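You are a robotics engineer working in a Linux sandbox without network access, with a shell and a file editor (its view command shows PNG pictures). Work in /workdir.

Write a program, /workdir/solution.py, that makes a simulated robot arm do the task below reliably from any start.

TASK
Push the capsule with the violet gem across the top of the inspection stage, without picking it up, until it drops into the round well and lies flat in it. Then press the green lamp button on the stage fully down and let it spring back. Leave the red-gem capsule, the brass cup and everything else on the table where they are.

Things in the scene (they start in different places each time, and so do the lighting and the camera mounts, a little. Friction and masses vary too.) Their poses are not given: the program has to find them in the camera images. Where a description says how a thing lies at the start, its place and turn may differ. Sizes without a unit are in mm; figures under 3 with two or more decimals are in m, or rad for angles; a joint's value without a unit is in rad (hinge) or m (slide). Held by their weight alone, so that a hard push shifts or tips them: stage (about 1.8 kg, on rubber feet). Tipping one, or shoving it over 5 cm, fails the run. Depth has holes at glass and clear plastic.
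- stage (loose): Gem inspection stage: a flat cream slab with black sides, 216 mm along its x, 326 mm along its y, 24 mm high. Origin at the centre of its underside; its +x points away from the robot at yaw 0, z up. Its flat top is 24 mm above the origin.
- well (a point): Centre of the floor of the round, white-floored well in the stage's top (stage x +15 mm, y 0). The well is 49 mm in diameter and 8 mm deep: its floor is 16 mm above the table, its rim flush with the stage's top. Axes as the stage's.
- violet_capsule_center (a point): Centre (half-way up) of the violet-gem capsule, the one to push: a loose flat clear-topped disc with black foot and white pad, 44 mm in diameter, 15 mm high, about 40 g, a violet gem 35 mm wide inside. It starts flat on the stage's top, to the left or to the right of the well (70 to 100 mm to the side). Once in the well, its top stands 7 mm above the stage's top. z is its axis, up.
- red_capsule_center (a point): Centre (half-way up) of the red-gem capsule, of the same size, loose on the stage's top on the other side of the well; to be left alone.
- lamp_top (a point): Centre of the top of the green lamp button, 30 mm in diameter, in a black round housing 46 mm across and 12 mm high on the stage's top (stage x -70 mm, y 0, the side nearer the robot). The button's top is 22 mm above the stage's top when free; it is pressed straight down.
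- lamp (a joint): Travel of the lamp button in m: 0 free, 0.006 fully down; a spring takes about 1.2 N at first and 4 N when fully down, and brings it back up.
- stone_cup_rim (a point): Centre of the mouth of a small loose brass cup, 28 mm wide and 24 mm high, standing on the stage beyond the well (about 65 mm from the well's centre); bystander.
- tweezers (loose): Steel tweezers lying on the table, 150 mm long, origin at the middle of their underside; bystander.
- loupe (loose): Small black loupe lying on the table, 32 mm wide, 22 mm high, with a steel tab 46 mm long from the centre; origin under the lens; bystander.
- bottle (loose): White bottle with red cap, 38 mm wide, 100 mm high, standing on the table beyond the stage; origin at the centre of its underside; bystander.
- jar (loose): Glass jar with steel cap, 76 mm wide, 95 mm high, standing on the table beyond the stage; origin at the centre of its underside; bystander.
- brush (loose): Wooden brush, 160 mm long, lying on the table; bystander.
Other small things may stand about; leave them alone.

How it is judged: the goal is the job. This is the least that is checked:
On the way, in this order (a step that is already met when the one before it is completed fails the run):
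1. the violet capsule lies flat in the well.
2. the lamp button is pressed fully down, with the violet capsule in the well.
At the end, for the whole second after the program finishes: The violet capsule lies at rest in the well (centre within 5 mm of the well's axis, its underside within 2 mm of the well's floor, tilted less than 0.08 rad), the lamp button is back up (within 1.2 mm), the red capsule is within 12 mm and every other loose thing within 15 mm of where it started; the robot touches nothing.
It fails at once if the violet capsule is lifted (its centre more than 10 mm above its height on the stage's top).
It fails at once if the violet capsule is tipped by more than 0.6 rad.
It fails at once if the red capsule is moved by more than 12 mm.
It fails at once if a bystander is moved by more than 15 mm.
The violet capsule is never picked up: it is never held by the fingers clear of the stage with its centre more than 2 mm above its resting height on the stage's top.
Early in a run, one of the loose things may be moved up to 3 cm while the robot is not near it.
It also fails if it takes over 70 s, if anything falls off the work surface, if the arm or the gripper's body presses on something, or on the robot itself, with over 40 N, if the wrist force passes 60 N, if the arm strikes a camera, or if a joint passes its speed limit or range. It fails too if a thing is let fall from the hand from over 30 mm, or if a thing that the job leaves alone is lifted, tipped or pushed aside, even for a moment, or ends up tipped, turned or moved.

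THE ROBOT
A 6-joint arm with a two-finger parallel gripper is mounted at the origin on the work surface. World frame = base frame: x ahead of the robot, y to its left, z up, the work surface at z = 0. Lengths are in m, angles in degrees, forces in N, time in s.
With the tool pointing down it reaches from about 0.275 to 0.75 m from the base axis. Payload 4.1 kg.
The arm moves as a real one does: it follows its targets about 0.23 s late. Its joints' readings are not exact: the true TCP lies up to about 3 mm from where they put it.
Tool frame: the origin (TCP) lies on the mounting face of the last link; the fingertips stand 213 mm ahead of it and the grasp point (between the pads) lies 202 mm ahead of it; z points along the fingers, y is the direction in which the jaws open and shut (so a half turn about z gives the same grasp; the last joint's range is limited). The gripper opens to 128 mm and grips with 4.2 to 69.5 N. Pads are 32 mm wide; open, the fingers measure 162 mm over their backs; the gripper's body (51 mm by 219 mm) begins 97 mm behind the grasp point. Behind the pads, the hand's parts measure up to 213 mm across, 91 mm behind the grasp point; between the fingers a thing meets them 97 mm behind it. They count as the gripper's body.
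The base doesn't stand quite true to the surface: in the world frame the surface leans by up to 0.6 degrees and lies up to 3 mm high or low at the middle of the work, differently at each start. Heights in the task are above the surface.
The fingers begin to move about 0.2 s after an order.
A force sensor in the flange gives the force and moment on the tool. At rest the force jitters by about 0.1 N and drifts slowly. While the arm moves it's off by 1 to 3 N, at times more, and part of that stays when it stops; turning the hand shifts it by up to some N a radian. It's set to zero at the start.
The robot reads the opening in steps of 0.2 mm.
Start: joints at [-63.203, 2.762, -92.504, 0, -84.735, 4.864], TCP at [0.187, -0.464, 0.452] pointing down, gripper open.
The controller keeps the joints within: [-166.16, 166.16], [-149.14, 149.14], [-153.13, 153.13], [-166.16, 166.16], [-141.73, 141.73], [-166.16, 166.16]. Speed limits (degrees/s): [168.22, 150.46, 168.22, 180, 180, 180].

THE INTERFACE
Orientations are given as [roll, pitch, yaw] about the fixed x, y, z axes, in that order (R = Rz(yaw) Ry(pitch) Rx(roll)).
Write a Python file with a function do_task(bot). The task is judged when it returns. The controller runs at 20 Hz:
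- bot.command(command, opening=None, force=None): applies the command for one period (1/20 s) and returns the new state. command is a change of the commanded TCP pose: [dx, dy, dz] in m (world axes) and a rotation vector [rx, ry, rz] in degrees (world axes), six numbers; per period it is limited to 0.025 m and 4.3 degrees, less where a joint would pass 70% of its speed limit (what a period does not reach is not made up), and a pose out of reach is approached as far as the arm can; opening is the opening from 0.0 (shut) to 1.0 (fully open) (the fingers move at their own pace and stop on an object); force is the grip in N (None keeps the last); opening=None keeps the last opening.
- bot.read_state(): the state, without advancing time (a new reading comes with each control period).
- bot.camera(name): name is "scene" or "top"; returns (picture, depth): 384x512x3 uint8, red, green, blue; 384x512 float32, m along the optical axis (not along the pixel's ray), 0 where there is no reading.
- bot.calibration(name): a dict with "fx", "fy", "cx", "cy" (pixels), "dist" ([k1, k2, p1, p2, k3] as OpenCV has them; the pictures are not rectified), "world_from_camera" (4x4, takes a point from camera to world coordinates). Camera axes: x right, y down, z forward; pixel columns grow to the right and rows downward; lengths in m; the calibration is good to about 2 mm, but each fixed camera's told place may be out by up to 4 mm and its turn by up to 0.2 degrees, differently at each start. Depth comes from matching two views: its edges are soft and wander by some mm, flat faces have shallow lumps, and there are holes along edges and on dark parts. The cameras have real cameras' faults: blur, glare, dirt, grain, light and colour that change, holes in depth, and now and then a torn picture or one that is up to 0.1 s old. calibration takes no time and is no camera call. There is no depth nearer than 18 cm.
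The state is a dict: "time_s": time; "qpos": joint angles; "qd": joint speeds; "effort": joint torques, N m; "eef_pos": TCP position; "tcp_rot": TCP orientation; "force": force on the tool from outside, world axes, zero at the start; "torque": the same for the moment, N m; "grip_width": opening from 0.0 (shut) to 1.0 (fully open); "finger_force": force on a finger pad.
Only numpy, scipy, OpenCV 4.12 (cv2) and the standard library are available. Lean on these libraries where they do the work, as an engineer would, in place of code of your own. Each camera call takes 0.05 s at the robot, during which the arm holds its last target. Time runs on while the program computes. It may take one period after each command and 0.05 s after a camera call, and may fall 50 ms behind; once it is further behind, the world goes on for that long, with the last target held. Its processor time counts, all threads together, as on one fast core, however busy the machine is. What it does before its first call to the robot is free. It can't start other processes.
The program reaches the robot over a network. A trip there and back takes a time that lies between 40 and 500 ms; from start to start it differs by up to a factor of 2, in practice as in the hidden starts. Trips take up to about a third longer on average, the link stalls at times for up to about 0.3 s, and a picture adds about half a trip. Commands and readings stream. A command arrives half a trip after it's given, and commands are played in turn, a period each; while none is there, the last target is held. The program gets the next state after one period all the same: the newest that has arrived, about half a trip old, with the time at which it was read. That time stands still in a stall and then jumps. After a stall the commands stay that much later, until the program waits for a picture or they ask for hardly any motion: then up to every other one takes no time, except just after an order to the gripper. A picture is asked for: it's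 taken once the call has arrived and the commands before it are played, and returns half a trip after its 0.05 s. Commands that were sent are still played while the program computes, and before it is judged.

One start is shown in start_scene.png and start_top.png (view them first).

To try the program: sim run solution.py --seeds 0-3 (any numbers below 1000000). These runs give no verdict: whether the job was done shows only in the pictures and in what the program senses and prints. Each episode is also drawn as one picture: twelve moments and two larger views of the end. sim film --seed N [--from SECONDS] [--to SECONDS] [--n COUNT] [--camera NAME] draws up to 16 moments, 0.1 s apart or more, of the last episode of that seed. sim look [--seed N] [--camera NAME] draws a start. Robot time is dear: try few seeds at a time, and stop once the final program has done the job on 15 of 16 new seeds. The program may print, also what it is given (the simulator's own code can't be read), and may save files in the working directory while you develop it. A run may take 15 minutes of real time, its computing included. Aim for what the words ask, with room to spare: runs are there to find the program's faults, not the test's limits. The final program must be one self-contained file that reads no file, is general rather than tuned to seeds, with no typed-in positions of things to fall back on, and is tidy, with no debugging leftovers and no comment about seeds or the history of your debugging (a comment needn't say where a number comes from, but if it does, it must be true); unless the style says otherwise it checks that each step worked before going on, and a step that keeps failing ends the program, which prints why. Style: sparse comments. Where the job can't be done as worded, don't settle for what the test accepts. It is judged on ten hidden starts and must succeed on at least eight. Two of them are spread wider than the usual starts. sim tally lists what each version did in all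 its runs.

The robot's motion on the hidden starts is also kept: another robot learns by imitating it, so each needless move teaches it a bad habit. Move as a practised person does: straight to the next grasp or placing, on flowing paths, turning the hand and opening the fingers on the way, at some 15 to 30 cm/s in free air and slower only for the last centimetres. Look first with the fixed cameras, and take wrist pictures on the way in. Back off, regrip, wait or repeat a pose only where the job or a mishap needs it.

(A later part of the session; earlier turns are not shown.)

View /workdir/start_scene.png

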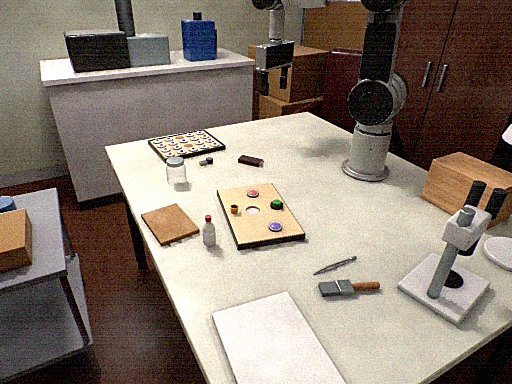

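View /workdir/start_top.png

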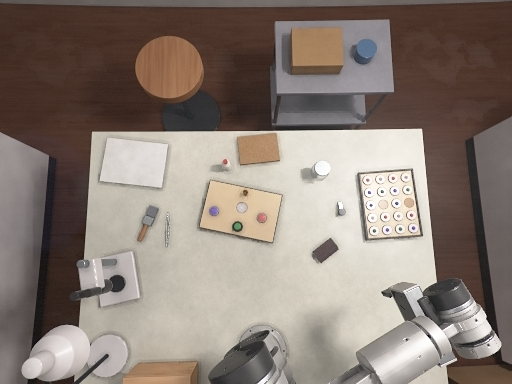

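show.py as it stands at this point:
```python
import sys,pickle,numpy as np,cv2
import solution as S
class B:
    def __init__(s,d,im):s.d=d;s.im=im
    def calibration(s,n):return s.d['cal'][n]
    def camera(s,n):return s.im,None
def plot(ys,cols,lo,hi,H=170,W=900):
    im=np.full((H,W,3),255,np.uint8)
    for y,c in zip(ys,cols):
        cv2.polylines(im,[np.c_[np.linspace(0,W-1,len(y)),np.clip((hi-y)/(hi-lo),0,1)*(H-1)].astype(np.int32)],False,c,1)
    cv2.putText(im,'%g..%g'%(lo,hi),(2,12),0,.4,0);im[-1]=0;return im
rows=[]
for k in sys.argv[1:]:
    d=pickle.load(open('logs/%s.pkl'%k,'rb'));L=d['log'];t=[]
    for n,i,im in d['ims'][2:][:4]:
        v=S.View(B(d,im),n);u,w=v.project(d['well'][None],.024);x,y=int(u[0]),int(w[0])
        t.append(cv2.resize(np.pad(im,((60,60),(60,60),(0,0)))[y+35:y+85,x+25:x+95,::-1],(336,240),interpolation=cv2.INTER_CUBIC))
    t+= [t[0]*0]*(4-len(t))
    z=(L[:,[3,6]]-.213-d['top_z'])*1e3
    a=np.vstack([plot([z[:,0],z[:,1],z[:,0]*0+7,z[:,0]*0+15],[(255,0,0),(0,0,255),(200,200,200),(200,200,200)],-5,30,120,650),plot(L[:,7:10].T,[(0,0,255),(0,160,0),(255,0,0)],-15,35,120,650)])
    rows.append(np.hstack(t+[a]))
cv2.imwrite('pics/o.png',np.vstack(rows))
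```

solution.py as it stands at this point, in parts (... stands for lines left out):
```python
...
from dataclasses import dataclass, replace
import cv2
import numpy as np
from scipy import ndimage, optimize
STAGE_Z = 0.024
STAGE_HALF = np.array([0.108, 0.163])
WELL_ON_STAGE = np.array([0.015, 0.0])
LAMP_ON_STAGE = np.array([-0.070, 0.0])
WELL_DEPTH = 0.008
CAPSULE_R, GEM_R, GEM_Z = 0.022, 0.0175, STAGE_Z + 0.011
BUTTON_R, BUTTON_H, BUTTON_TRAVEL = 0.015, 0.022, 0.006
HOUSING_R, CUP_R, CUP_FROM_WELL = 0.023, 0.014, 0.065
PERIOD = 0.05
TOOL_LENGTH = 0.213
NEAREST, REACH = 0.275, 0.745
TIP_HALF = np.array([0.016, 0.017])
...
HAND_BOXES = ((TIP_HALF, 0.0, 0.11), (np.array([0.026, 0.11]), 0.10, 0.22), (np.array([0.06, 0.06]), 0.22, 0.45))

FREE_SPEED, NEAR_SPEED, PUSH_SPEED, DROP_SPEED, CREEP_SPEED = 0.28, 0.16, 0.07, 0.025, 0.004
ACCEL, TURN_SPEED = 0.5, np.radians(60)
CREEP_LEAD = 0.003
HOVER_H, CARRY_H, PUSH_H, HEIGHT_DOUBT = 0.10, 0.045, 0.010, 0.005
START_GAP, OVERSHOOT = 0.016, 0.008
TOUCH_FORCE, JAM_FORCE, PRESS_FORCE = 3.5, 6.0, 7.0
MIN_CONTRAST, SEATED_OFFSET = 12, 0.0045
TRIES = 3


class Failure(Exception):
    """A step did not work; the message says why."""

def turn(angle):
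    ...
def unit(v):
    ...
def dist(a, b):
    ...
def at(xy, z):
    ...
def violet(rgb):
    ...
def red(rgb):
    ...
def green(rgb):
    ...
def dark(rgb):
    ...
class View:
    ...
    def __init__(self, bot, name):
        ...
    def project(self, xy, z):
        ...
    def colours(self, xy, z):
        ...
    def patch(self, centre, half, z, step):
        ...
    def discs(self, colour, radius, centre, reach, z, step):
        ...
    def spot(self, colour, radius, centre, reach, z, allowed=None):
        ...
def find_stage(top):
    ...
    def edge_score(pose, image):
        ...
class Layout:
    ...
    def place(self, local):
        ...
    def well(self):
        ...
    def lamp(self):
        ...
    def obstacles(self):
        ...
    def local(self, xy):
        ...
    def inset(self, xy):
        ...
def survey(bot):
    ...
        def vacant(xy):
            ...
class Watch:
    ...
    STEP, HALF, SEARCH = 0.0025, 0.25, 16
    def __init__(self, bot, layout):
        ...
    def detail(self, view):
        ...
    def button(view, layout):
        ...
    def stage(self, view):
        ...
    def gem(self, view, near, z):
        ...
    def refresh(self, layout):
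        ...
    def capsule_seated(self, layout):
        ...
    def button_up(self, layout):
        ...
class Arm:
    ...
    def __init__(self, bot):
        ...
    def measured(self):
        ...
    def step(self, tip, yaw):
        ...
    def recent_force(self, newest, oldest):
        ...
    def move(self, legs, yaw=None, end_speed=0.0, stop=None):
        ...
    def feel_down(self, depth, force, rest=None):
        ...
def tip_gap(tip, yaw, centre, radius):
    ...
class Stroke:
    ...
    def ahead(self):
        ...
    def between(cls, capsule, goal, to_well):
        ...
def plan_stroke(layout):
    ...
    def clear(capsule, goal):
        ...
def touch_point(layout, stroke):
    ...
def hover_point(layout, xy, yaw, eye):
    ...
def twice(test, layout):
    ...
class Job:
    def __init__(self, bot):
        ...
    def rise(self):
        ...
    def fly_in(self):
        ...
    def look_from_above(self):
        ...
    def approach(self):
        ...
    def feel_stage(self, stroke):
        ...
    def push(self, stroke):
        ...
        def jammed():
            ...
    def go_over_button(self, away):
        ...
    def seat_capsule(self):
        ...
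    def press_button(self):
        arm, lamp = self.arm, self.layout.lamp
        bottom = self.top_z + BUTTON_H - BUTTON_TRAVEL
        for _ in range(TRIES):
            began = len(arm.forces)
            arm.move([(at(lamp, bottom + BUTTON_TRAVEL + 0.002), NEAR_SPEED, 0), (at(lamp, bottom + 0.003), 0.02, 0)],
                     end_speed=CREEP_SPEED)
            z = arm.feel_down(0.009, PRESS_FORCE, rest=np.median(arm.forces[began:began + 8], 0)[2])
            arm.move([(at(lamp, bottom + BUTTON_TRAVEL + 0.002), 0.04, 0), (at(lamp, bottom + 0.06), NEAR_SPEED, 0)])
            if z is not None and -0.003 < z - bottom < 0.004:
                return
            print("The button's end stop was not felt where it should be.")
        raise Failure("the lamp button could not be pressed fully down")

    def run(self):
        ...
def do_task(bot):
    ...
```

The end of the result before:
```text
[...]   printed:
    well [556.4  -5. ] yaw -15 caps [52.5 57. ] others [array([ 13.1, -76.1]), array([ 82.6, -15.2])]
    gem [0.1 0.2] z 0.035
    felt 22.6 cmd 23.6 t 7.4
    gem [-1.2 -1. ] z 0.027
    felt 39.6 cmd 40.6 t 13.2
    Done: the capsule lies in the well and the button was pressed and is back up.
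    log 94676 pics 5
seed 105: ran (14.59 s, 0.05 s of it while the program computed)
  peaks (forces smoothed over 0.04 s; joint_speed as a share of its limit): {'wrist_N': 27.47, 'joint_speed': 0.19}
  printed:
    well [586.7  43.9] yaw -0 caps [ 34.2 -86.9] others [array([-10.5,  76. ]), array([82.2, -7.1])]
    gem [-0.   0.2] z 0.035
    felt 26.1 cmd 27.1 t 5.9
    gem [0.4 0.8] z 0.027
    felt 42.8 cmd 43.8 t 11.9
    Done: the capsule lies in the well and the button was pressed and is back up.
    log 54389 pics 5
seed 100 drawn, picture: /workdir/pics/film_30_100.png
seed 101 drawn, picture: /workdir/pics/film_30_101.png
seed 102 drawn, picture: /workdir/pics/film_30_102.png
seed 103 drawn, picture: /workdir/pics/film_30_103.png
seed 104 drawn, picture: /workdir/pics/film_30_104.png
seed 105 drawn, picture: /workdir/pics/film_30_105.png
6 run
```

```bash
cd /workdir; python3 show.py 10114 96986 10668 45767 94676 54389
```

View /workdir/pics/o.png

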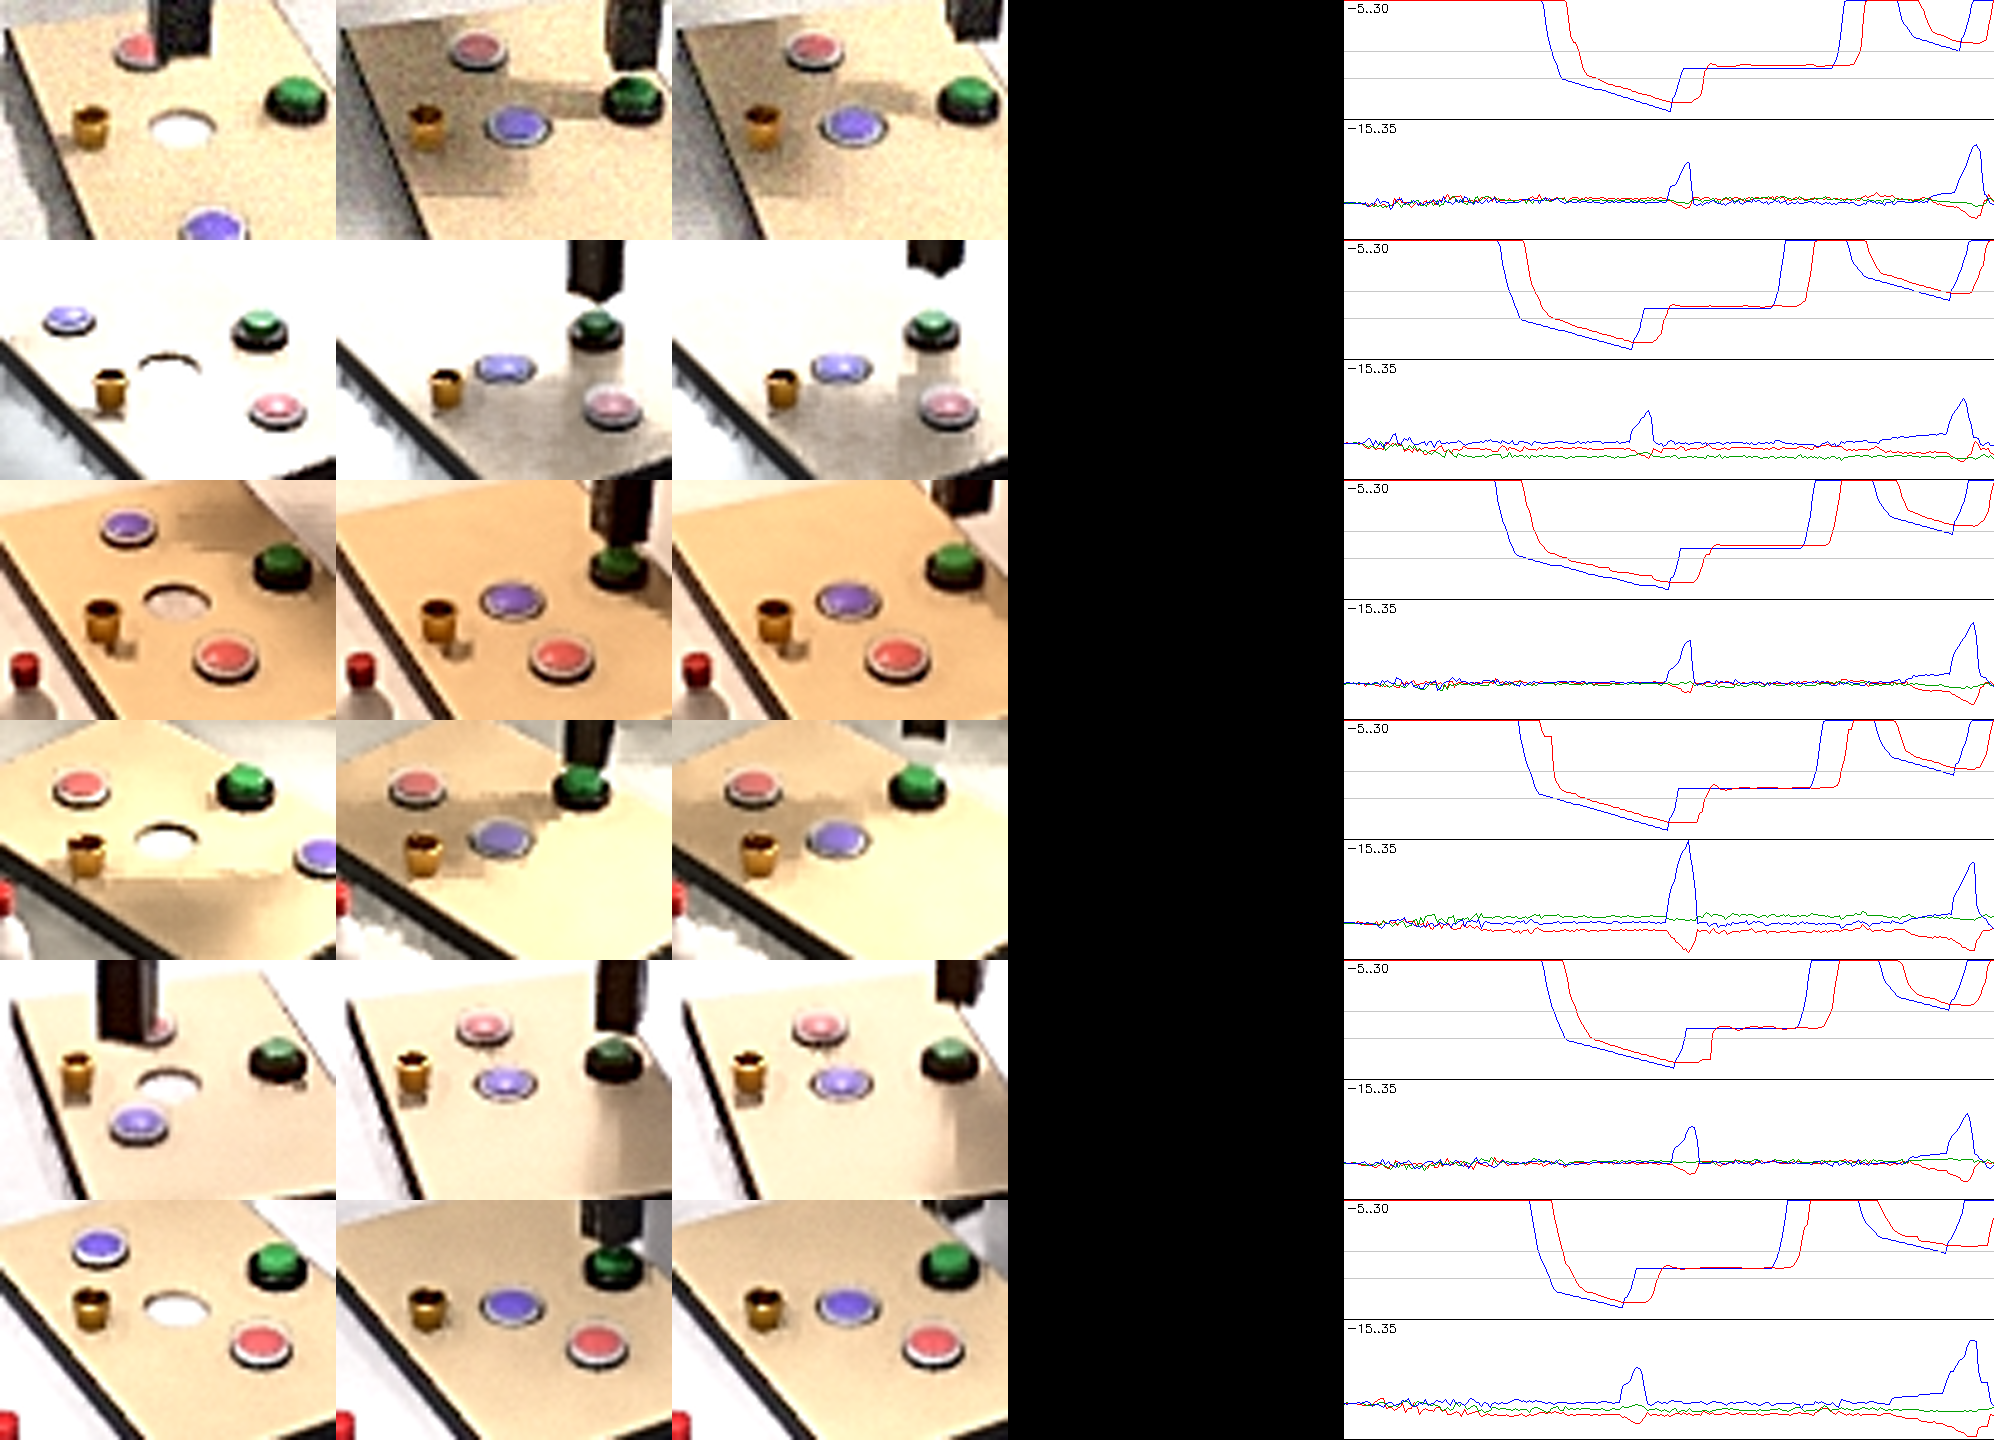

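```bash
cd /workdir; sed -i 's/SEATED_OFFSET = 12, 0.0045/SEATED_OFFSET = 12, 0.005/; s/-0.003 < z - bottom < 0.004:/abs(z - bottom) < 0.0035:/' solution.py; awk 'length>120{print FILENAME": "FNR}' solution.py; python3 -m pyflakes solution.py; sed -n '1,40p;265,520p' solution.py
```

```text
"""Push the violet capsule into the stage's well, then press the lamp button.

The shut fingers push with the flat back of one finger, at a height that catches
the capsule on the stage but passes over it once it has dropped into the well.
"""
from dataclasses import dataclass, replace

import cv2
import numpy as np
from scipy import ndimage, optimize

STAGE_Z = 0.024
STAGE_HALF = np.array([0.108, 0.163])
WELL_ON_STAGE = np.array([0.015, 0.0])
LAMP_ON_STAGE = np.array([-0.070, 0.0])
WELL_DEPTH = 0.008
CAPSULE_R, GEM_R, GEM_Z = 0.022, 0.0175, STAGE_Z + 0.011
BUTTON_R, BUTTON_H, BUTTON_TRAVEL = 0.015, 0.022, 0.006
HOUSING_R, CUP_R, CUP_FROM_WELL = 0.023, 0.014, 0.065

PERIOD = 0.05
TOOL_LENGTH = 0.213
NEAREST, REACH = 0.275, 0.745
TIP_HALF = np.array([0.016, 0.017])
# Half sizes, bottom and top of the fingers, body and wrist, measured from the fingertips.
HAND_BOXES = ((TIP_HALF, 0.0, 0.11), (np.array([0.026, 0.11]), 0.10, 0.22), (np.array([0.06, 0.06]), 0.22, 0.45))

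FREE_SPEED, NEAR_SPEED, PUSH_SPEED, DROP_SPEED, CREEP_SPEED = 0.28, 0.16, 0.07, 0.025, 0.004
ACCEL, TURN_SPEED = 0.5, np.radians(60)
CREEP_LEAD = 0.003
HOVER_H, CARRY_H, PUSH_H, HEIGHT_DOUBT = 0.10, 0.045, 0.010, 0.005
START_GAP, OVERSHOOT = 0.016, 0.008
TOUCH_FORCE, JAM_FORCE, PRESS_FORCE = 3.5, 6.0, 7.0
MIN_CONTRAST, SEATED_OFFSET = 12, 0.005
TRIES = 3


class Failure(Exception):
    """A step did not work; the message says why."""

                layout = seen
            elif dist(gem, layout.capsule) > 0.003:
                layout = replace(layout, capsule=gem)
            else:
                return layout
        return None

    def capsule_seated(self, layout):
        """The gem has sunk onto the well's axis and the rim hides the capsule's black foot."""
        view = View(self.bot, "scene")
        gem = self.gem(view, layout.well, GEM_Z - WELL_DEPTH)
        if gem is None or dist(gem, layout.well) > SEATED_OFFSET:
            return False
        gem = view.spot(violet, GEM_R, gem + self.gem_bias, 0.03, GEM_Z)[0]
        facing = np.array([turn(angle) @ unit(self.eye[:2] - gem) for angle in np.linspace(-0.6, 0.6, 9)])
        arcs = view.colours(gem + np.arange(0.016, 0.041, 0.002)[:, None, None] * facing, STAGE_Z + 0.002)[..., 0]
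        return arcs[:7].mean(1).min() > 0.42 * np.median(arcs[-4:])

    def button_up(self, layout):
        shift = self.button(View(self.bot, "scene"), layout) - self.button_bias - layout.lamp
        sight = self.eye - at(layout.lamp, STAGE_Z + BUTTON_H)
        return shift @ sight[:2] * sight[2] / (sight[:2] @ sight[:2]) < 0.6 * BUTTON_TRAVEL


# Motion

class Arm:
    """Moves the shut fingertips, pointing down; tip and yaw are the commanded ones."""

    def __init__(self, bot):
        self.bot = bot
        self.state = bot.read_state()
        self.tip = self.measured
        self.yaw = np.radians(self.state["tcp_rot"][2])
        self.forces = [np.array(self.state["force"])]

    @property
    def measured(self):
        return np.array(self.state["eef_pos"]) - [0, 0, TOOL_LENGTH]

    def step(self, tip, yaw):
        self.state = self.bot.command([*(tip - self.tip), 0.0, 0.0, np.degrees(yaw - self.yaw)], 0.0, 20.0)
        self.tip, self.yaw = tip, yaw
        self.forces.append(np.array(self.state["force"]))

    def recent_force(self, newest, oldest):
        return np.median(self.forces[-oldest:][:oldest - newest], 0)

    def move(self, legs, yaw=None, end_speed=0.0, stop=None):
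        """Flow through (point, speed, corner radius) legs. False if stop() cut the move short."""
        corners = [self.tip] + [leg[0] for leg in legs]
        path, limit = [self.tip], [legs[0][1]]
        for i, (point, speed, radius) in enumerate(legs):
            onward = corners[min(i + 2, len(legs))]
            radius = min(radius, dist(point, path[-1]), 0.7 * dist(point, onward))
            enter, leave = point + radius * unit(path[-1] - point), point + radius * unit(onward - point)
            line = np.linspace(path[-1], enter, int(dist(enter, path[-1]) / 0.001) + 3)[1:]
            t = np.linspace(0, 1, int(radius / 0.001) + 2)[1:, None]
            bend = (1 - t) ** 2 * enter + 2 * t * (1 - t) * point + t ** 2 * leave
            path += [*line, *bend]
            limit += [speed] * len(line) + [min(speed, np.sqrt(ACCEL * radius)) if radius else speed] * len(bend)
        path = np.array(path)
        s = np.r_[0, np.cumsum(dist(path[1:], path[:-1]) + 1e-9)]
        limit = np.array([0.0, *limit[1:-1], end_speed]) ** 2
        gain = 2 * ACCEL * s
        speed = np.sqrt(np.maximum(np.minimum(np.minimum.accumulate(limit - gain) + gain,
                                              np.minimum.accumulate((limit + gain)[::-1])[::-1] - gain), 1e-12))
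        times = np.r_[0, np.cumsum(2 * np.diff(s) / (speed[1:] + speed[:-1]))]
        start_yaw, swing = self.yaw, 0.0 if yaw is None else yaw - self.yaw
        count = int(np.ceil(max(times[-1], 1.5 * abs(swing) / TURN_SPEED, PERIOD) / PERIOD))
        for u in np.arange(1, count + 1) / count:
            tip = np.array([np.interp(u * times[-1], times, axis) for axis in path.T])
            self.step(tip, start_yaw + swing * u * u * (3 - 2 * u))
            if stop is not None and stop():
                return False
        return True

    def feel_down(self, depth, force, rest=None):
        """Creep down until the upward force rises by this much; the height there, or None."""
        start = self.tip[2]
        for _ in range(int(2 * depth / CREEP_SPEED / PERIOD)):
            # Staying close to the last reading bounds the force, however late that reading is.
            z = max(self.tip[2] - CREEP_SPEED * PERIOD, min(start, self.measured[2]) - CREEP_LEAD)
            self.step(at(self.tip, min(z, self.tip[2])), self.yaw)
            base = self.recent_force(3, 12)[2] if rest is None else rest
            if self.forces[-1][2] - base > force and self.measured[2] < start + 0.003:
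                z = self.measured[2]
                self.step(at(self.tip, z + 0.001), self.yaw)
                return z
            if self.tip[2] < start - depth:
                break
        return None


# Planning

def tip_gap(tip, yaw, centre, radius):
    """Clearance between the fingertips' footprint and a disc."""
    return np.linalg.norm(np.maximum(np.abs((centre - tip) @ turn(yaw)) - TIP_HALF, 0), axis=-1) - radius


@dataclass
class Stroke:
    start: np.ndarray
    end: np.ndarray
    yaw: float
    to_well: bool

    @property
    def ahead(self):
        return unit(self.end - self.start)

    @classmethod
    def between(cls, capsule, goal, to_well):
        ahead = unit(goal - capsule)
        behind = CAPSULE_R + TIP_HALF[1]
        yaw = np.arctan2(ahead[1], ahead[0]) % np.pi - np.pi / 2
        return cls(capsule - ahead * (behind + START_GAP), goal - ahead * (behind - OVERSHOOT * to_well), yaw, to_well)


def plan_stroke(layout):
    """Straight to the well if that is clear, otherwise the first stroke of the shortest clear detour."""
    def clear(capsule, goal):
        stroke = Stroke.between(capsule, goal, False)
        track, tips = np.linspace(capsule, goal, 30)[1:], np.linspace(stroke.start, stroke.end, 30)
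        return all(dist(track, centre).min() > CAPSULE_R + radius + 0.002
                   and tip_gap(tips, stroke.yaw, centre, radius).min() > 0.005 for centre, radius in layout.obstacles)

    if clear(layout.capsule, layout.well):
        return Stroke.between(layout.capsule, layout.well, True)
    stops = [layout.well + turn(angle) @ [r, 0] for r in (0.045, 0.06, 0.08) for angle in np.radians(range(0, 360, 15))]
    for stop in sorted(stops, key=lambda p: dist(p, layout.capsule) + dist(p, layout.well)):
        roomy = all(dist(stop, centre) > CAPSULE_R + radius + 0.015 for centre, radius in layout.obstacles)
        if (roomy and dist(stop, layout.capsule) > 0.02 and layout.inset(stop) > 0.035
                and clear(layout.capsule, stop) and clear(stop, layout.well)):
            return Stroke.between(layout.capsule, stop, False)
    raise Failure("there is no clear way to push the capsule to the well")


def touch_point(layout, stroke):
    """The free spot on the stage's top nearest to the start of the stroke."""
    spots = stroke.start + np.mgrid[-40:41, -40:41].reshape(2, -1).T * 0.002
    corners = (np.array([[1, 1], [1, -1], [-1, 1], [-1, -1]]) * TIP_HALF) @ turn(stroke.yaw).T
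    free = layout.inset(spots[:, None] + corners).max(1) > 0.012
    for centre, radius in layout.obstacles + [(layout.capsule, CAPSULE_R), (layout.well, 0.0)]:
        free &= tip_gap(spots, stroke.yaw, centre, radius) > START_GAP - 0.002
    if not free.any():
        raise Failure("there is no free spot to feel the stage's height")
    return spots[free][dist(spots[free], stroke.start).argmin()]


def hover_point(layout, xy, yaw, eye):
    """The lowest point over xy from which the hand hides neither capsule, well nor button."""
    xy = xy * min(1.0, REACH / np.linalg.norm(xy))
    marks = np.array([at(layout.capsule, STAGE_Z), at(layout.well, STAGE_Z), at(layout.lamp, STAGE_Z + BUTTON_H)])
    rays = (marks + np.linspace(0, 0.6, 120)[:, None, None] * (eye - marks)).reshape(-1, 3)
    offset = np.abs((rays[:, :2] - xy) @ turn(yaw))
    for z in STAGE_Z + HOVER_H + np.arange(12) * 0.01:
        if not any(((offset < half + 0.03).all(1) & (rays[:, 2] > z + low) & (rays[:, 2] < z + high)).any()
                   for half, low, high in HAND_BOXES):
            break
    return at(xy, z)


# The job

def twice(test, layout):
    """A camera test gets a second picture, as one may be torn."""
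    return test(layout) or test(layout)


class Job:
    def __init__(self, bot):
        self.bot = bot
        self.arm = Arm(bot)
        self.layout = survey(bot)
        self.watch = Watch(bot, self.layout)
        self.top_z = None

    def rise(self):
        """The leg that lifts the fingers clear of everything on the table."""
        return at(self.arm.tip, max(self.arm.tip[2], STAGE_Z + HOVER_H)), NEAR_SPEED, 0.05

    def fly_in(self):
        stroke = plan_stroke(self.layout)
        hover = hover_point(self.layout, touch_point(self.layout, stroke), stroke.yaw, self.watch.eye)
        self.arm.move([self.rise(), (hover, FREE_SPEED, 0)], stroke.yaw)

    def look_from_above(self):
        """Swing the arm out of the top camera's view of the stage and measure afresh."""
        centre = self.layout.centre
        aside = turn(-0.8 if centre[1] > -0.05 else 0.8) @ unit(centre) * 0.42
        self.arm.move([self.rise(), (at(aside, 2 * HOVER_H), FREE_SPEED, 0)])
        self.layout = survey(self.bot)

    def approach(self):
        """Fly in above the capsule, look whether anything has moved and return the stroke to make."""
        self.fly_in()
        layout = self.watch.refresh(self.layout)
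        if layout is None:
            self.look_from_above()
            self.fly_in()
        else:
            self.layout = layout
        return plan_stroke(self.layout)

    def feel_stage(self, stroke):
        """Touch the stage for its height; returns the legs from there to the start of the stroke."""
        arm, spot = self.arm, touch_point(self.layout, stroke)
        arm.move([(at(spot, STAGE_Z + 0.06), NEAR_SPEED, 0.03), (at(spot, STAGE_Z + 0.016), NEAR_SPEED, 0),
                  (at(spot, STAGE_Z + HEIGHT_DOUBT), 0.04, 0)], stroke.yaw, CREEP_SPEED)
        self.top_z = arm.feel_down(3 * HEIGHT_DOUBT, TOUCH_FORCE)
        if self.top_z is None or abs(self.top_z - STAGE_Z) > 0.009:
            raise Failure("the stage's top was not felt where it should be")
        arm.tip[:2] = arm.measured[:2]
        z = self.top_z + PUSH_H
        if tip_gap(np.linspace(spot, stroke.start, 20), stroke.yaw, self.layout.capsule, CAPSULE_R).min() > 0.008:
            return [(at(spot, z), PUSH_SPEED, 0.005), (at(stroke.start, z), PUSH_SPEED, 0.005)]
        return [(at(spot, z + 0.02), NEAR_SPEED, 0.012), (at(stroke.start, z + 0.02), NEAR_SPEED, 0.012),
                (at(stroke.start, z), PUSH_SPEED, 0.005)]

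    def push(self, stroke):
        """Make the stroke; False if it met resistance and was cut short."""
        arm = self.arm
        if self.top_z is None:
            legs = self.feel_stage(stroke)
        else:
            arm.move([(at(stroke.start, self.top_z + CARRY_H), NEAR_SPEED, 0.02),
                      (at(stroke.start, self.top_z + PUSH_H), NEAR_SPEED, 0)], stroke.yaw)
            legs = []
        z, ahead = self.top_z + PUSH_H, stroke.ahead
        slow_from = stroke.end - ahead * min(0.028, 0.5 * dist(stroke.end, stroke.start))
        legs += [(at(slow_from, z), PUSH_SPEED, 0), (at(stroke.end, z), DROP_SPEED, 0)]
        began = len(arm.forces)

        def jammed():
            return len(arm.forces) > began + 24 and (arm.recent_force(6, 12) - arm.forces[-1])[:2] @ ahead > JAM_FORCE

        return arm.move(legs, stop=jammed)

    def go_over_button(self, away):
        lamp = self.layout.lamp
        self.arm.move([(away, NEAR_SPEED, 0.018), (at(lamp, self.top_z + CARRY_H), NEAR_SPEED, 0.012),
                       (at(lamp, self.top_z + BUTTON_H + 0.01), NEAR_SPEED, 0)])

    def seat_capsule(self):
        """Push until the capsule lies in the well; ends with the fingers above the button."""
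        arm = self.arm
        for _ in range(TRIES):
            stroke = self.approach()
            finished = self.push(stroke)
            if finished and stroke.to_well:
                self.go_over_button(at(arm.tip[:2] - 0.004 * stroke.ahead, self.top_z + CARRY_H))
                if twice(self.watch.capsule_seated, self.layout):
                    return
            elif finished:
```

```bash
cd /workdir; sim run solution.py --seeds 2000-2007 | tee r1.txt | grep -v drawn; cat > ends.py <<'E'
import sys,re,cv2,numpy as np
T=[]
for f in re.findall(r'picture: (\S+)',open(sys.argv[1]).read()):
    im=cv2.imread(f);a=cv2.resize(im[60:170,80:230],(450,330),interpolation=cv2.INTER_CUBIC);b=cv2.resize(im[795:1015,760:1060],(450,330),interpolation=cv2.INTER_CUBIC)
    cv2.putText(a,f[-8:-4],(5,20),0,.7,(0,0,255),2);T.append(np.hstack([a,b]))
cv2.imwrite('pics/o.png',np.vstack([np.hstack(T[i:i+2]) for i in range(0,len(T),2)]))
E
python3 ends.py r1.txt
```

View /workdir/pics/o.png

```text
seed 2000: ran (17.47 s, 0.07 s of it while the program computed)
  peaks (forces smoothed over 0.04 s; joint_speed as a share of its limit): {'wrist_N': 18.36, 'joint_speed': 0.3}
  printed:
    Done: the capsule lies in the well and the button was pressed and is back up.
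seed 2001: ran (18.2 s, 0.07 s of it while the program computed)
  peaks (forces smoothed over 0.04 s; joint_speed as a share of its limit): {'wrist_N': 24.63, 'joint_speed': 0.2}
  printed:
    Done: the capsule lies in the well and the button was pressed and is back up.
seed 2002: ran (15.01 s, 0.06 s of it while the program computed)
  peaks (forces smoothed over 0.04 s; joint_speed as a share of its limit): {'wrist_N': 24.61, 'joint_speed': 0.21}
  printed:
    Done: the capsule lies in the well and the button was pressed and is back up.
seed 2003: ran (17.87 s, 0.06 s of it while the program computed)
  peaks (forces smoothed over 0.04 s; joint_speed as a share of its limit): {'wrist_N': 23.71, 'joint_speed': 0.26}
  printed:
    Done: the capsule lies in the well and the button was pressed and is back up.
seed 2004: ran (15.85 s)
  peaks (forces smoothed over 0.04 s; joint_speed as a share of its limit): {'wrist_N': 18.9, 'joint_speed': 0.23}
  printed:
    Done: the capsule lies in the well and the button was pressed and is back up.
seed 2005: ran (16.92 s, 0.05 s of it while the program computed)
  peaks (forces smoothed over 0.04 s; joint_speed as a share of its limit): {'wrist_N': 23.11, 'joint_speed': 0.23}
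  printed:
    Done: the capsule lies in the well and the button was pressed and is back up.
seed 2006: ran (17.87 s, 0.05 s of it while the program computed)
  peaks (forces smoothed over 0.04 s; joint_speed as a share of its limit): {'wrist_N': 25.69, 'joint_speed': 0.24}
  printed:
    Done: the capsule lies in the well and the button was pressed and is back up.
seed 2007: ran (17.24 s, 0.06 s of it while the program computed)
  peaks (forces smoothed over 0.04 s; joint_speed as a share of its limit): {'wrist_N': 26.33, 'joint_speed': 0.26}
  printed:
    Done: the capsule lies in the well and the button was pressed and is back up.
8 run
```

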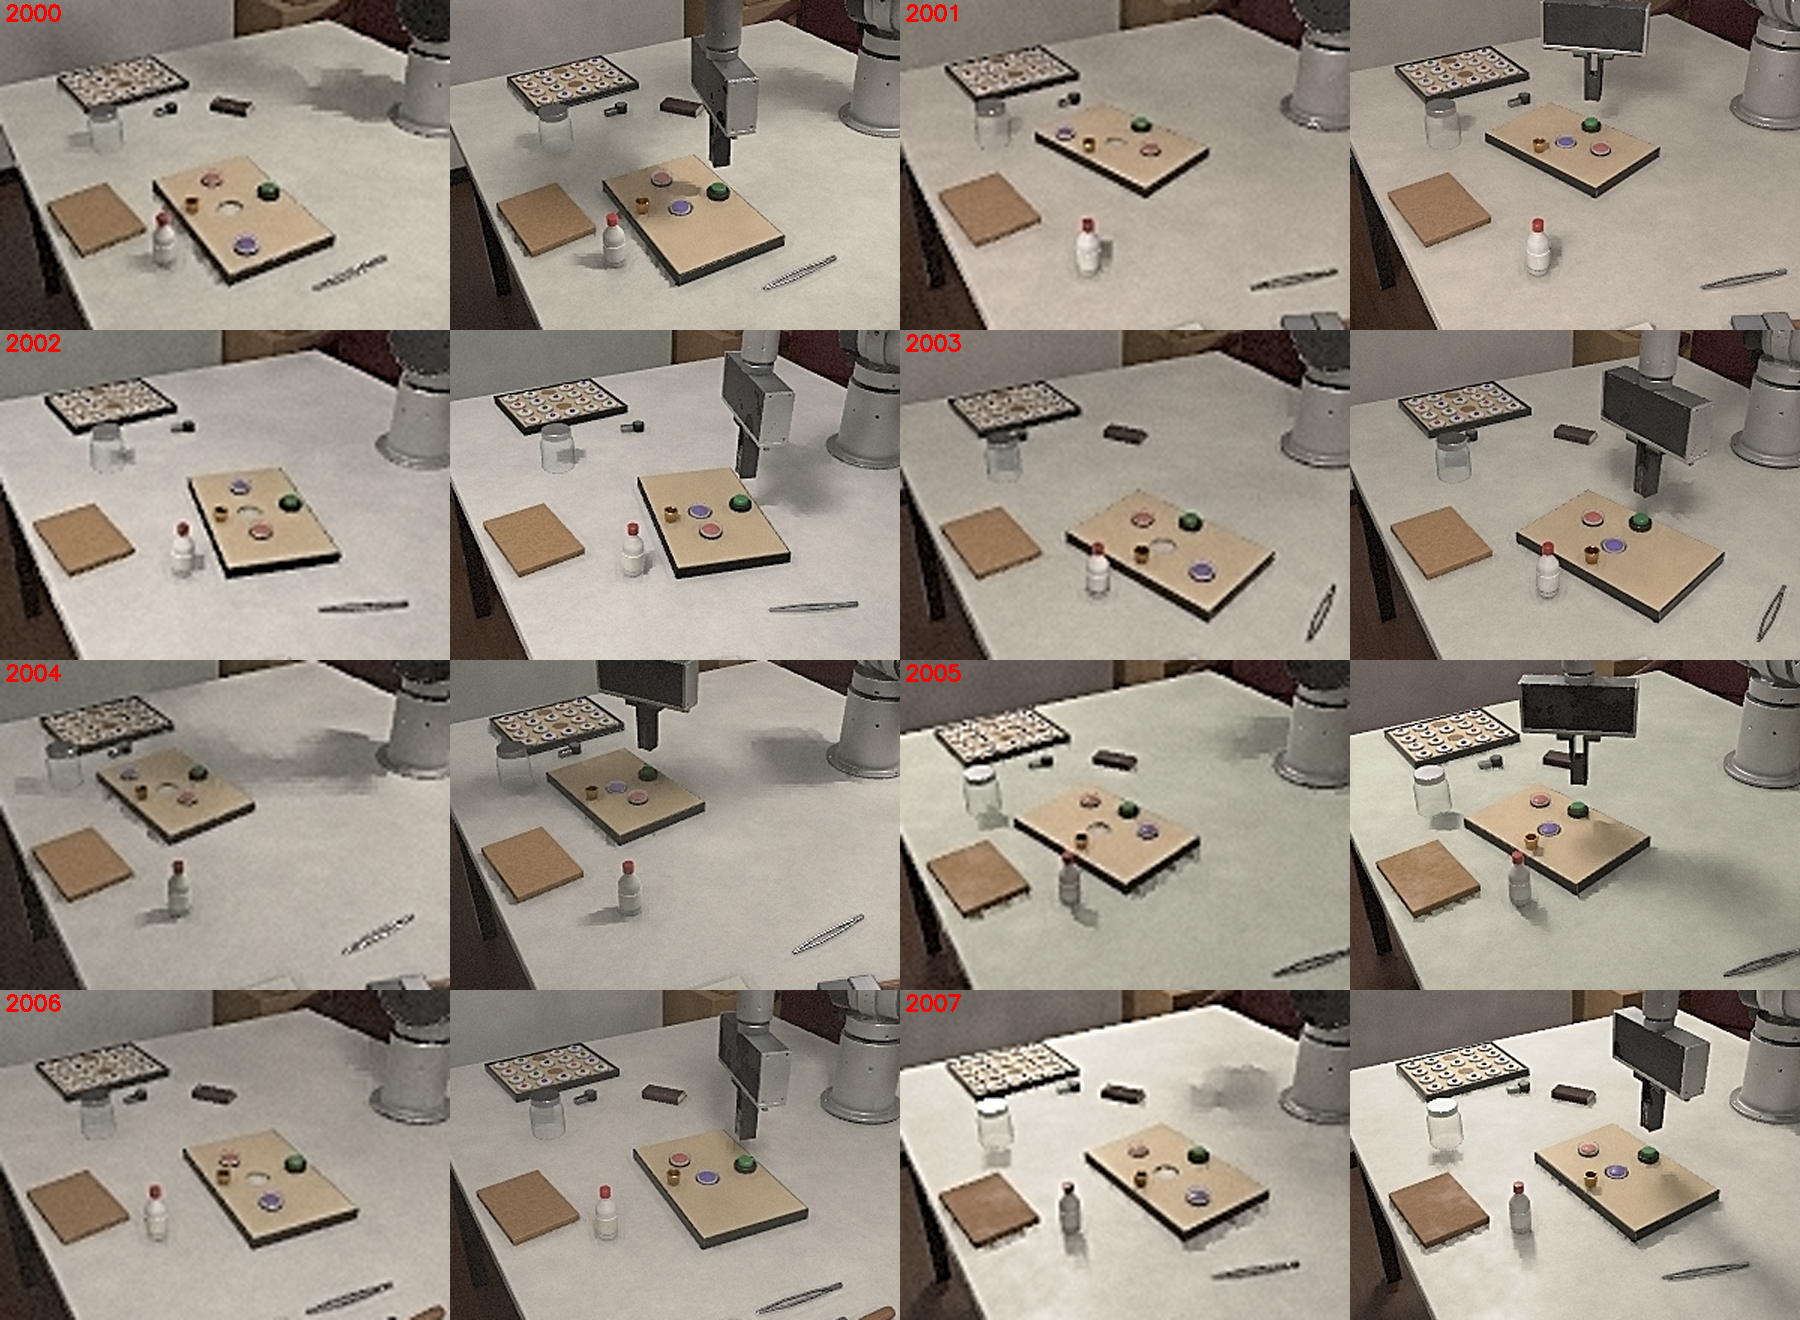

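```bash
cd /workdir; sim run solution.py --seeds 2008-2015 | tee r2.txt | grep -v drawn; python3 ends.py r2.txt; sim film --seed 2002 --from 8.2 --to 10.6 --n 16 --camera scene | tee f.txt; cp $(grep -o '/workdir/pics/\S*' f.txt) pics/f.png
```

View /workdir/pics/o.png

View /workdir/pics/f.png

```text
seed 2008: ran (16.19 s, 0.06 s of it while the program computed)
  peaks (forces smoothed over 0.04 s; joint_speed as a share of its limit): {'wrist_N': 26.75, 'joint_speed': 0.21}
  printed:
    Done: the capsule lies in the well and the button was pressed and is back up.
seed 2009: ran (16.9 s, 0.06 s of it while the program computed)
  peaks (forces smoothed over 0.04 s; joint_speed as a share of its limit): {'wrist_N': 28.6, 'joint_speed': 0.2}
  printed:
    Done: the capsule lies in the well and the button was pressed and is back up.
seed 2010: ran (18.45 s, 0.06 s of it while the program computed)
  peaks (forces smoothed over 0.04 s; joint_speed as a share of its limit): {'wrist_N': 20.18, 'joint_speed': 0.27}
  printed:
    Done: the capsule lies in the well and the button was pressed and is back up.
seed 2011: ran (16.57 s, 0.06 s of it while the program computed)
  peaks (forces smoothed over 0.04 s; joint_speed as a share of its limit): {'wrist_N': 27.22, 'joint_speed': 0.21}
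  printed:
    Done: the capsule lies in the well and the button was pressed and is back up.
seed 2012: ran (15.04 s)
  peaks (forces smoothed over 0.04 s; joint_speed as a share of its limit): {'wrist_N': 21.68, 'joint_speed': 0.19}
  printed:
    Done: the capsule lies in the well and the button was pressed and is back up.
seed 2013: ran (15.47 s)
  peaks (forces smoothed over 0.04 s; joint_speed as a share of its limit): {'wrist_N': 30.93, 'joint_speed': 0.19}
  printed:
    Done: the capsule lies in the well and the button was pressed and is back up.
seed 2014: ran (17.5 s)
  peaks (forces smoothed over 0.04 s; joint_speed as a share of its limit): {'wrist_N': 25.45, 'joint_speed': 0.24}
  printed:
    Done: the capsule lies in the well and the button was pressed and is back up.
seed 2015: ran (17.52 s, 0.05 s of it while the program computed)
  peaks (forces smoothed over 0.04 s; joint_speed as a share of its limit): {'wrist_N': 27.18, 'joint_speed': 0.24}
  printed:
    Done: the capsule lies in the well and the button was pressed and is back up.
8 run
picture: /workdir/pics/part_0_2002.png
```

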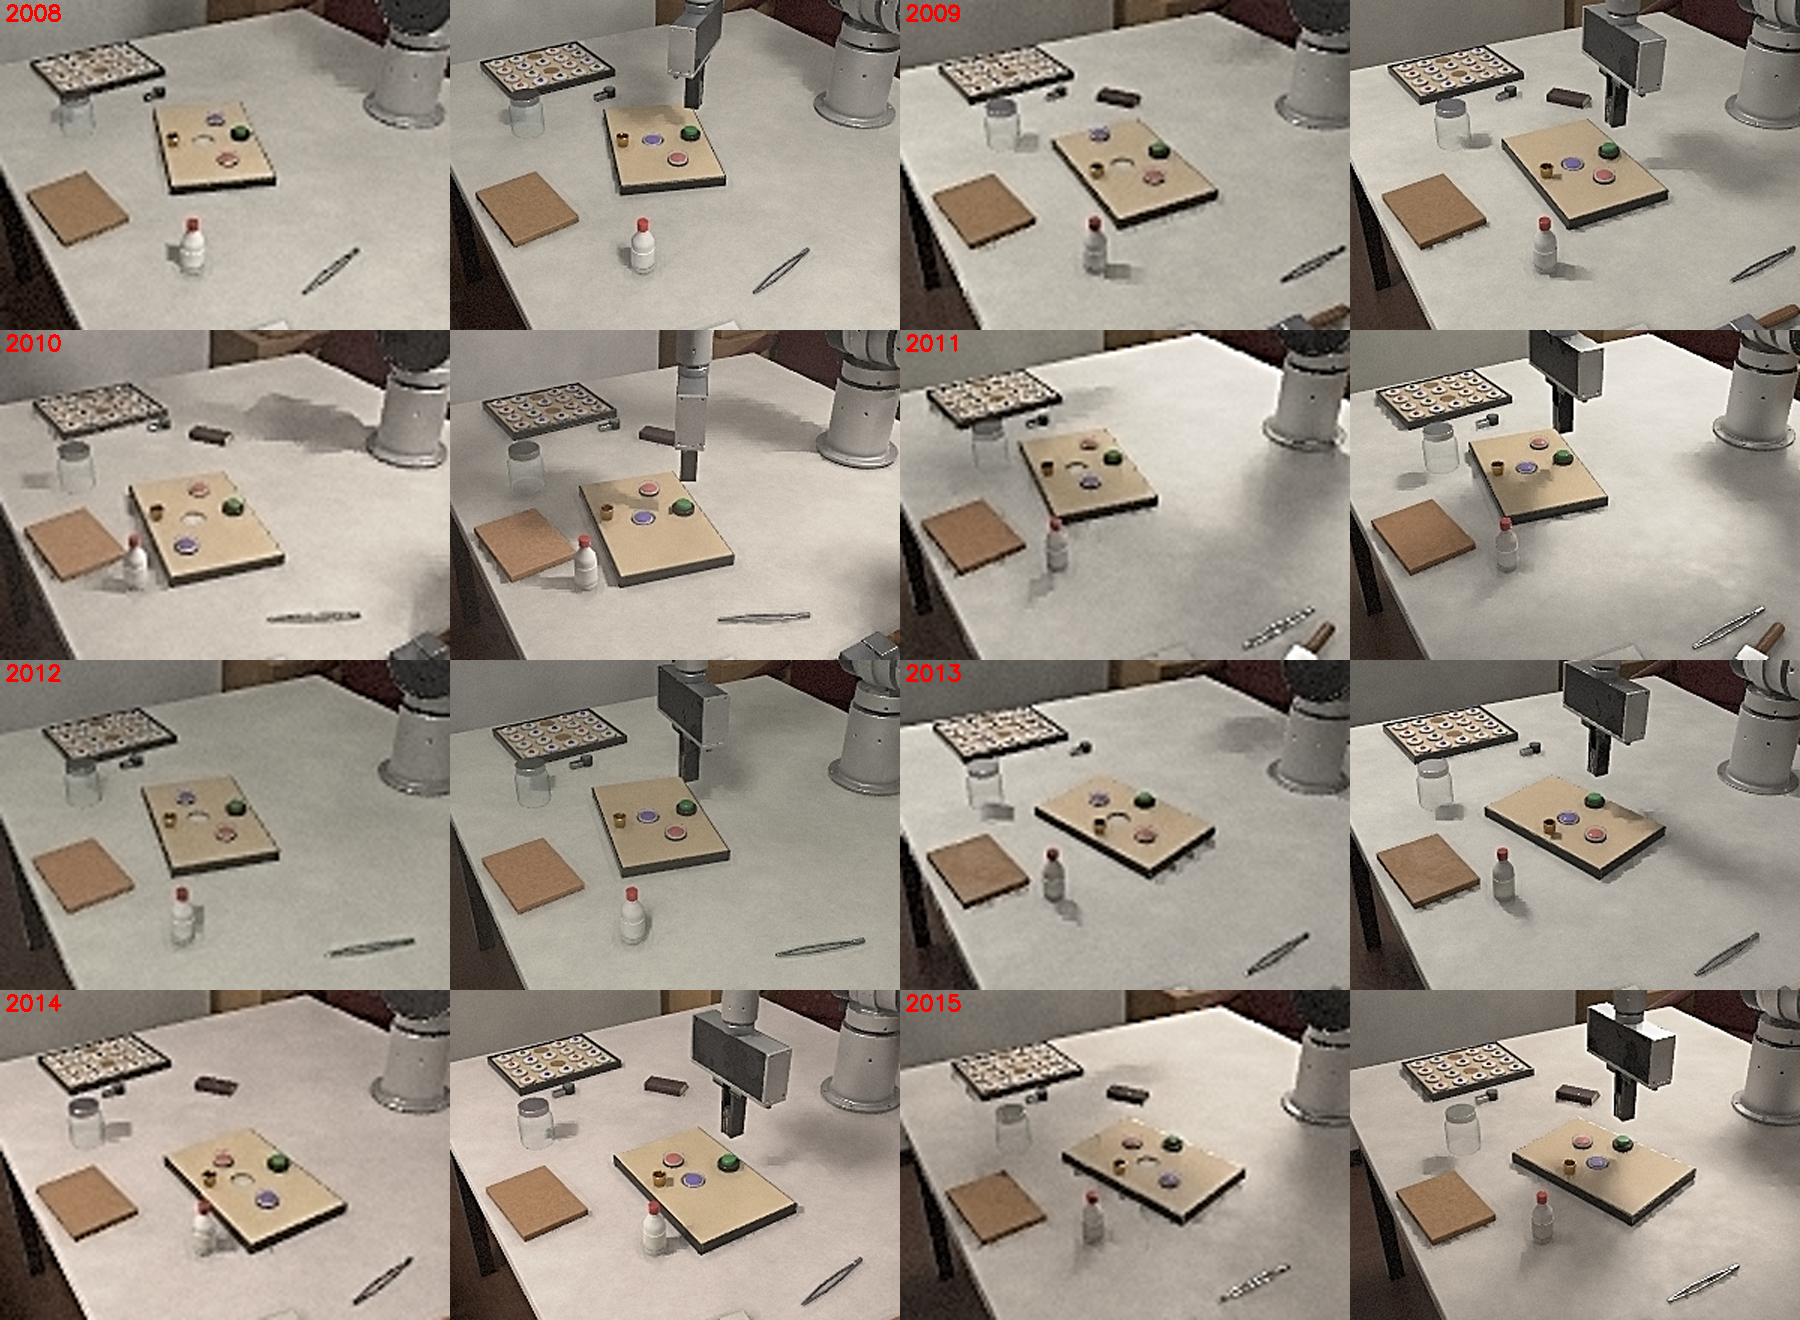

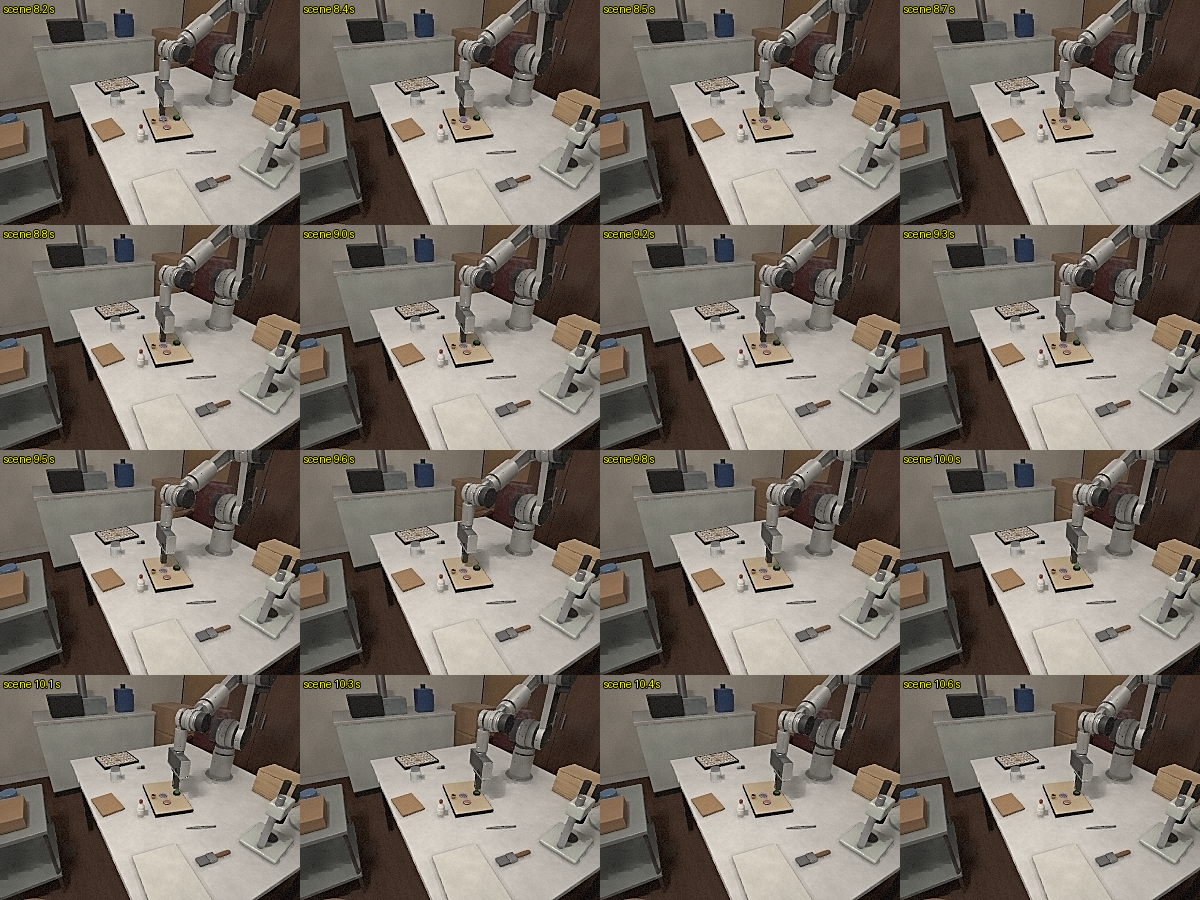

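```bash
cd /workdir; python3 -c "
import cv2,glob,numpy as np
im=cv2.imread(glob.glob('pics/film_*_2010.png')[-1])
cv2.imwrite('pics/o.png',cv2.resize(im[885:945,850:940],None,fx=10,fy=10,interpolation=cv2.INTER_CUBIC))"; sim tally | tail -30; grep -n "print\|open(" solution.py
```

View /workdir/pics/o.png

```text
versions 1-2: 10 runs
version 3, probe.py: 1 runs, on seeds 0; peak wrist force 26 N, highest fall 0 mm, largest shift of a thing to be left alone 0 mm
version 4, dev.py: 3 runs, on seeds 0-2; peak wrist force 35 N, highest fall 1 mm, largest shift of a thing to be left alone 0 mm
version 5, dev.py: 2 runs, on seeds 5-6; peak wrist force 26 N, highest fall 1 mm, largest shift of a thing to be left alone 0 mm
version 6, dev.py: 2 runs, on seeds 7-8; peak wrist force 24 N, highest fall 1 mm, largest shift of a thing to be left alone 0 mm
version 7, dev.py: 1 runs, on seeds 35; peak wrist force 26 N, highest fall 1 mm, largest shift of a thing to be left alone 0 mm
version 8, dev.py: 1 runs, on seeds 9; peak wrist force 24 N, highest fall 1 mm, largest shift of a thing to be left alone 0 mm
version 9, dev.py: 1 runs, on seeds 34; peak wrist force 20 N, highest fall 1 mm, largest shift of a thing to be left alone 0 mm
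version 10, dev.py: 1 runs, on seeds 4; peak wrist force 22 N, highest fall 0 mm, largest shift of a thing to be left alone 0 mm
version 11, dev.py: 1 runs, on seeds 26; peak wrist force 21 N, highest fall 1 mm, largest shift of a thing to be left alone 0 mm
version 12, dev.py: 1 runs, on seeds 25; peak wrist force 21 N, highest fall 1 mm, largest shift of a thing to be left alone 0 mm
version 13, dev.py: 6 runs, on seeds 100-105; peak wrist force 36 N, highest fall 1 mm, largest shift of a thing to be left alone 0 mm
version 14, solution.py as it stands: 16 runs, on seeds 2000-2015; peak wrist force 31 N, highest fall 1 mm, largest shift of a thing to be left alone 0 mm
362:    """Clearance between the fingertips' footprint and a disc."""
527:            print("The capsule is not in the well yet.")
541:            print("The button's end stop was not felt where it should be.")
558:        print("Done: the capsule lies in the well and the button was pressed and is back up.")
560:        print("Stopped:", why)
```

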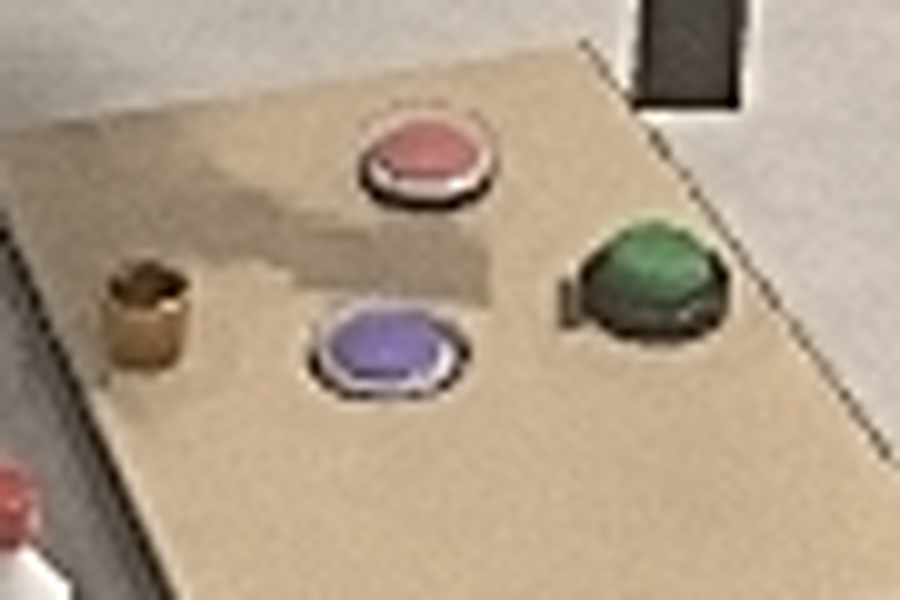

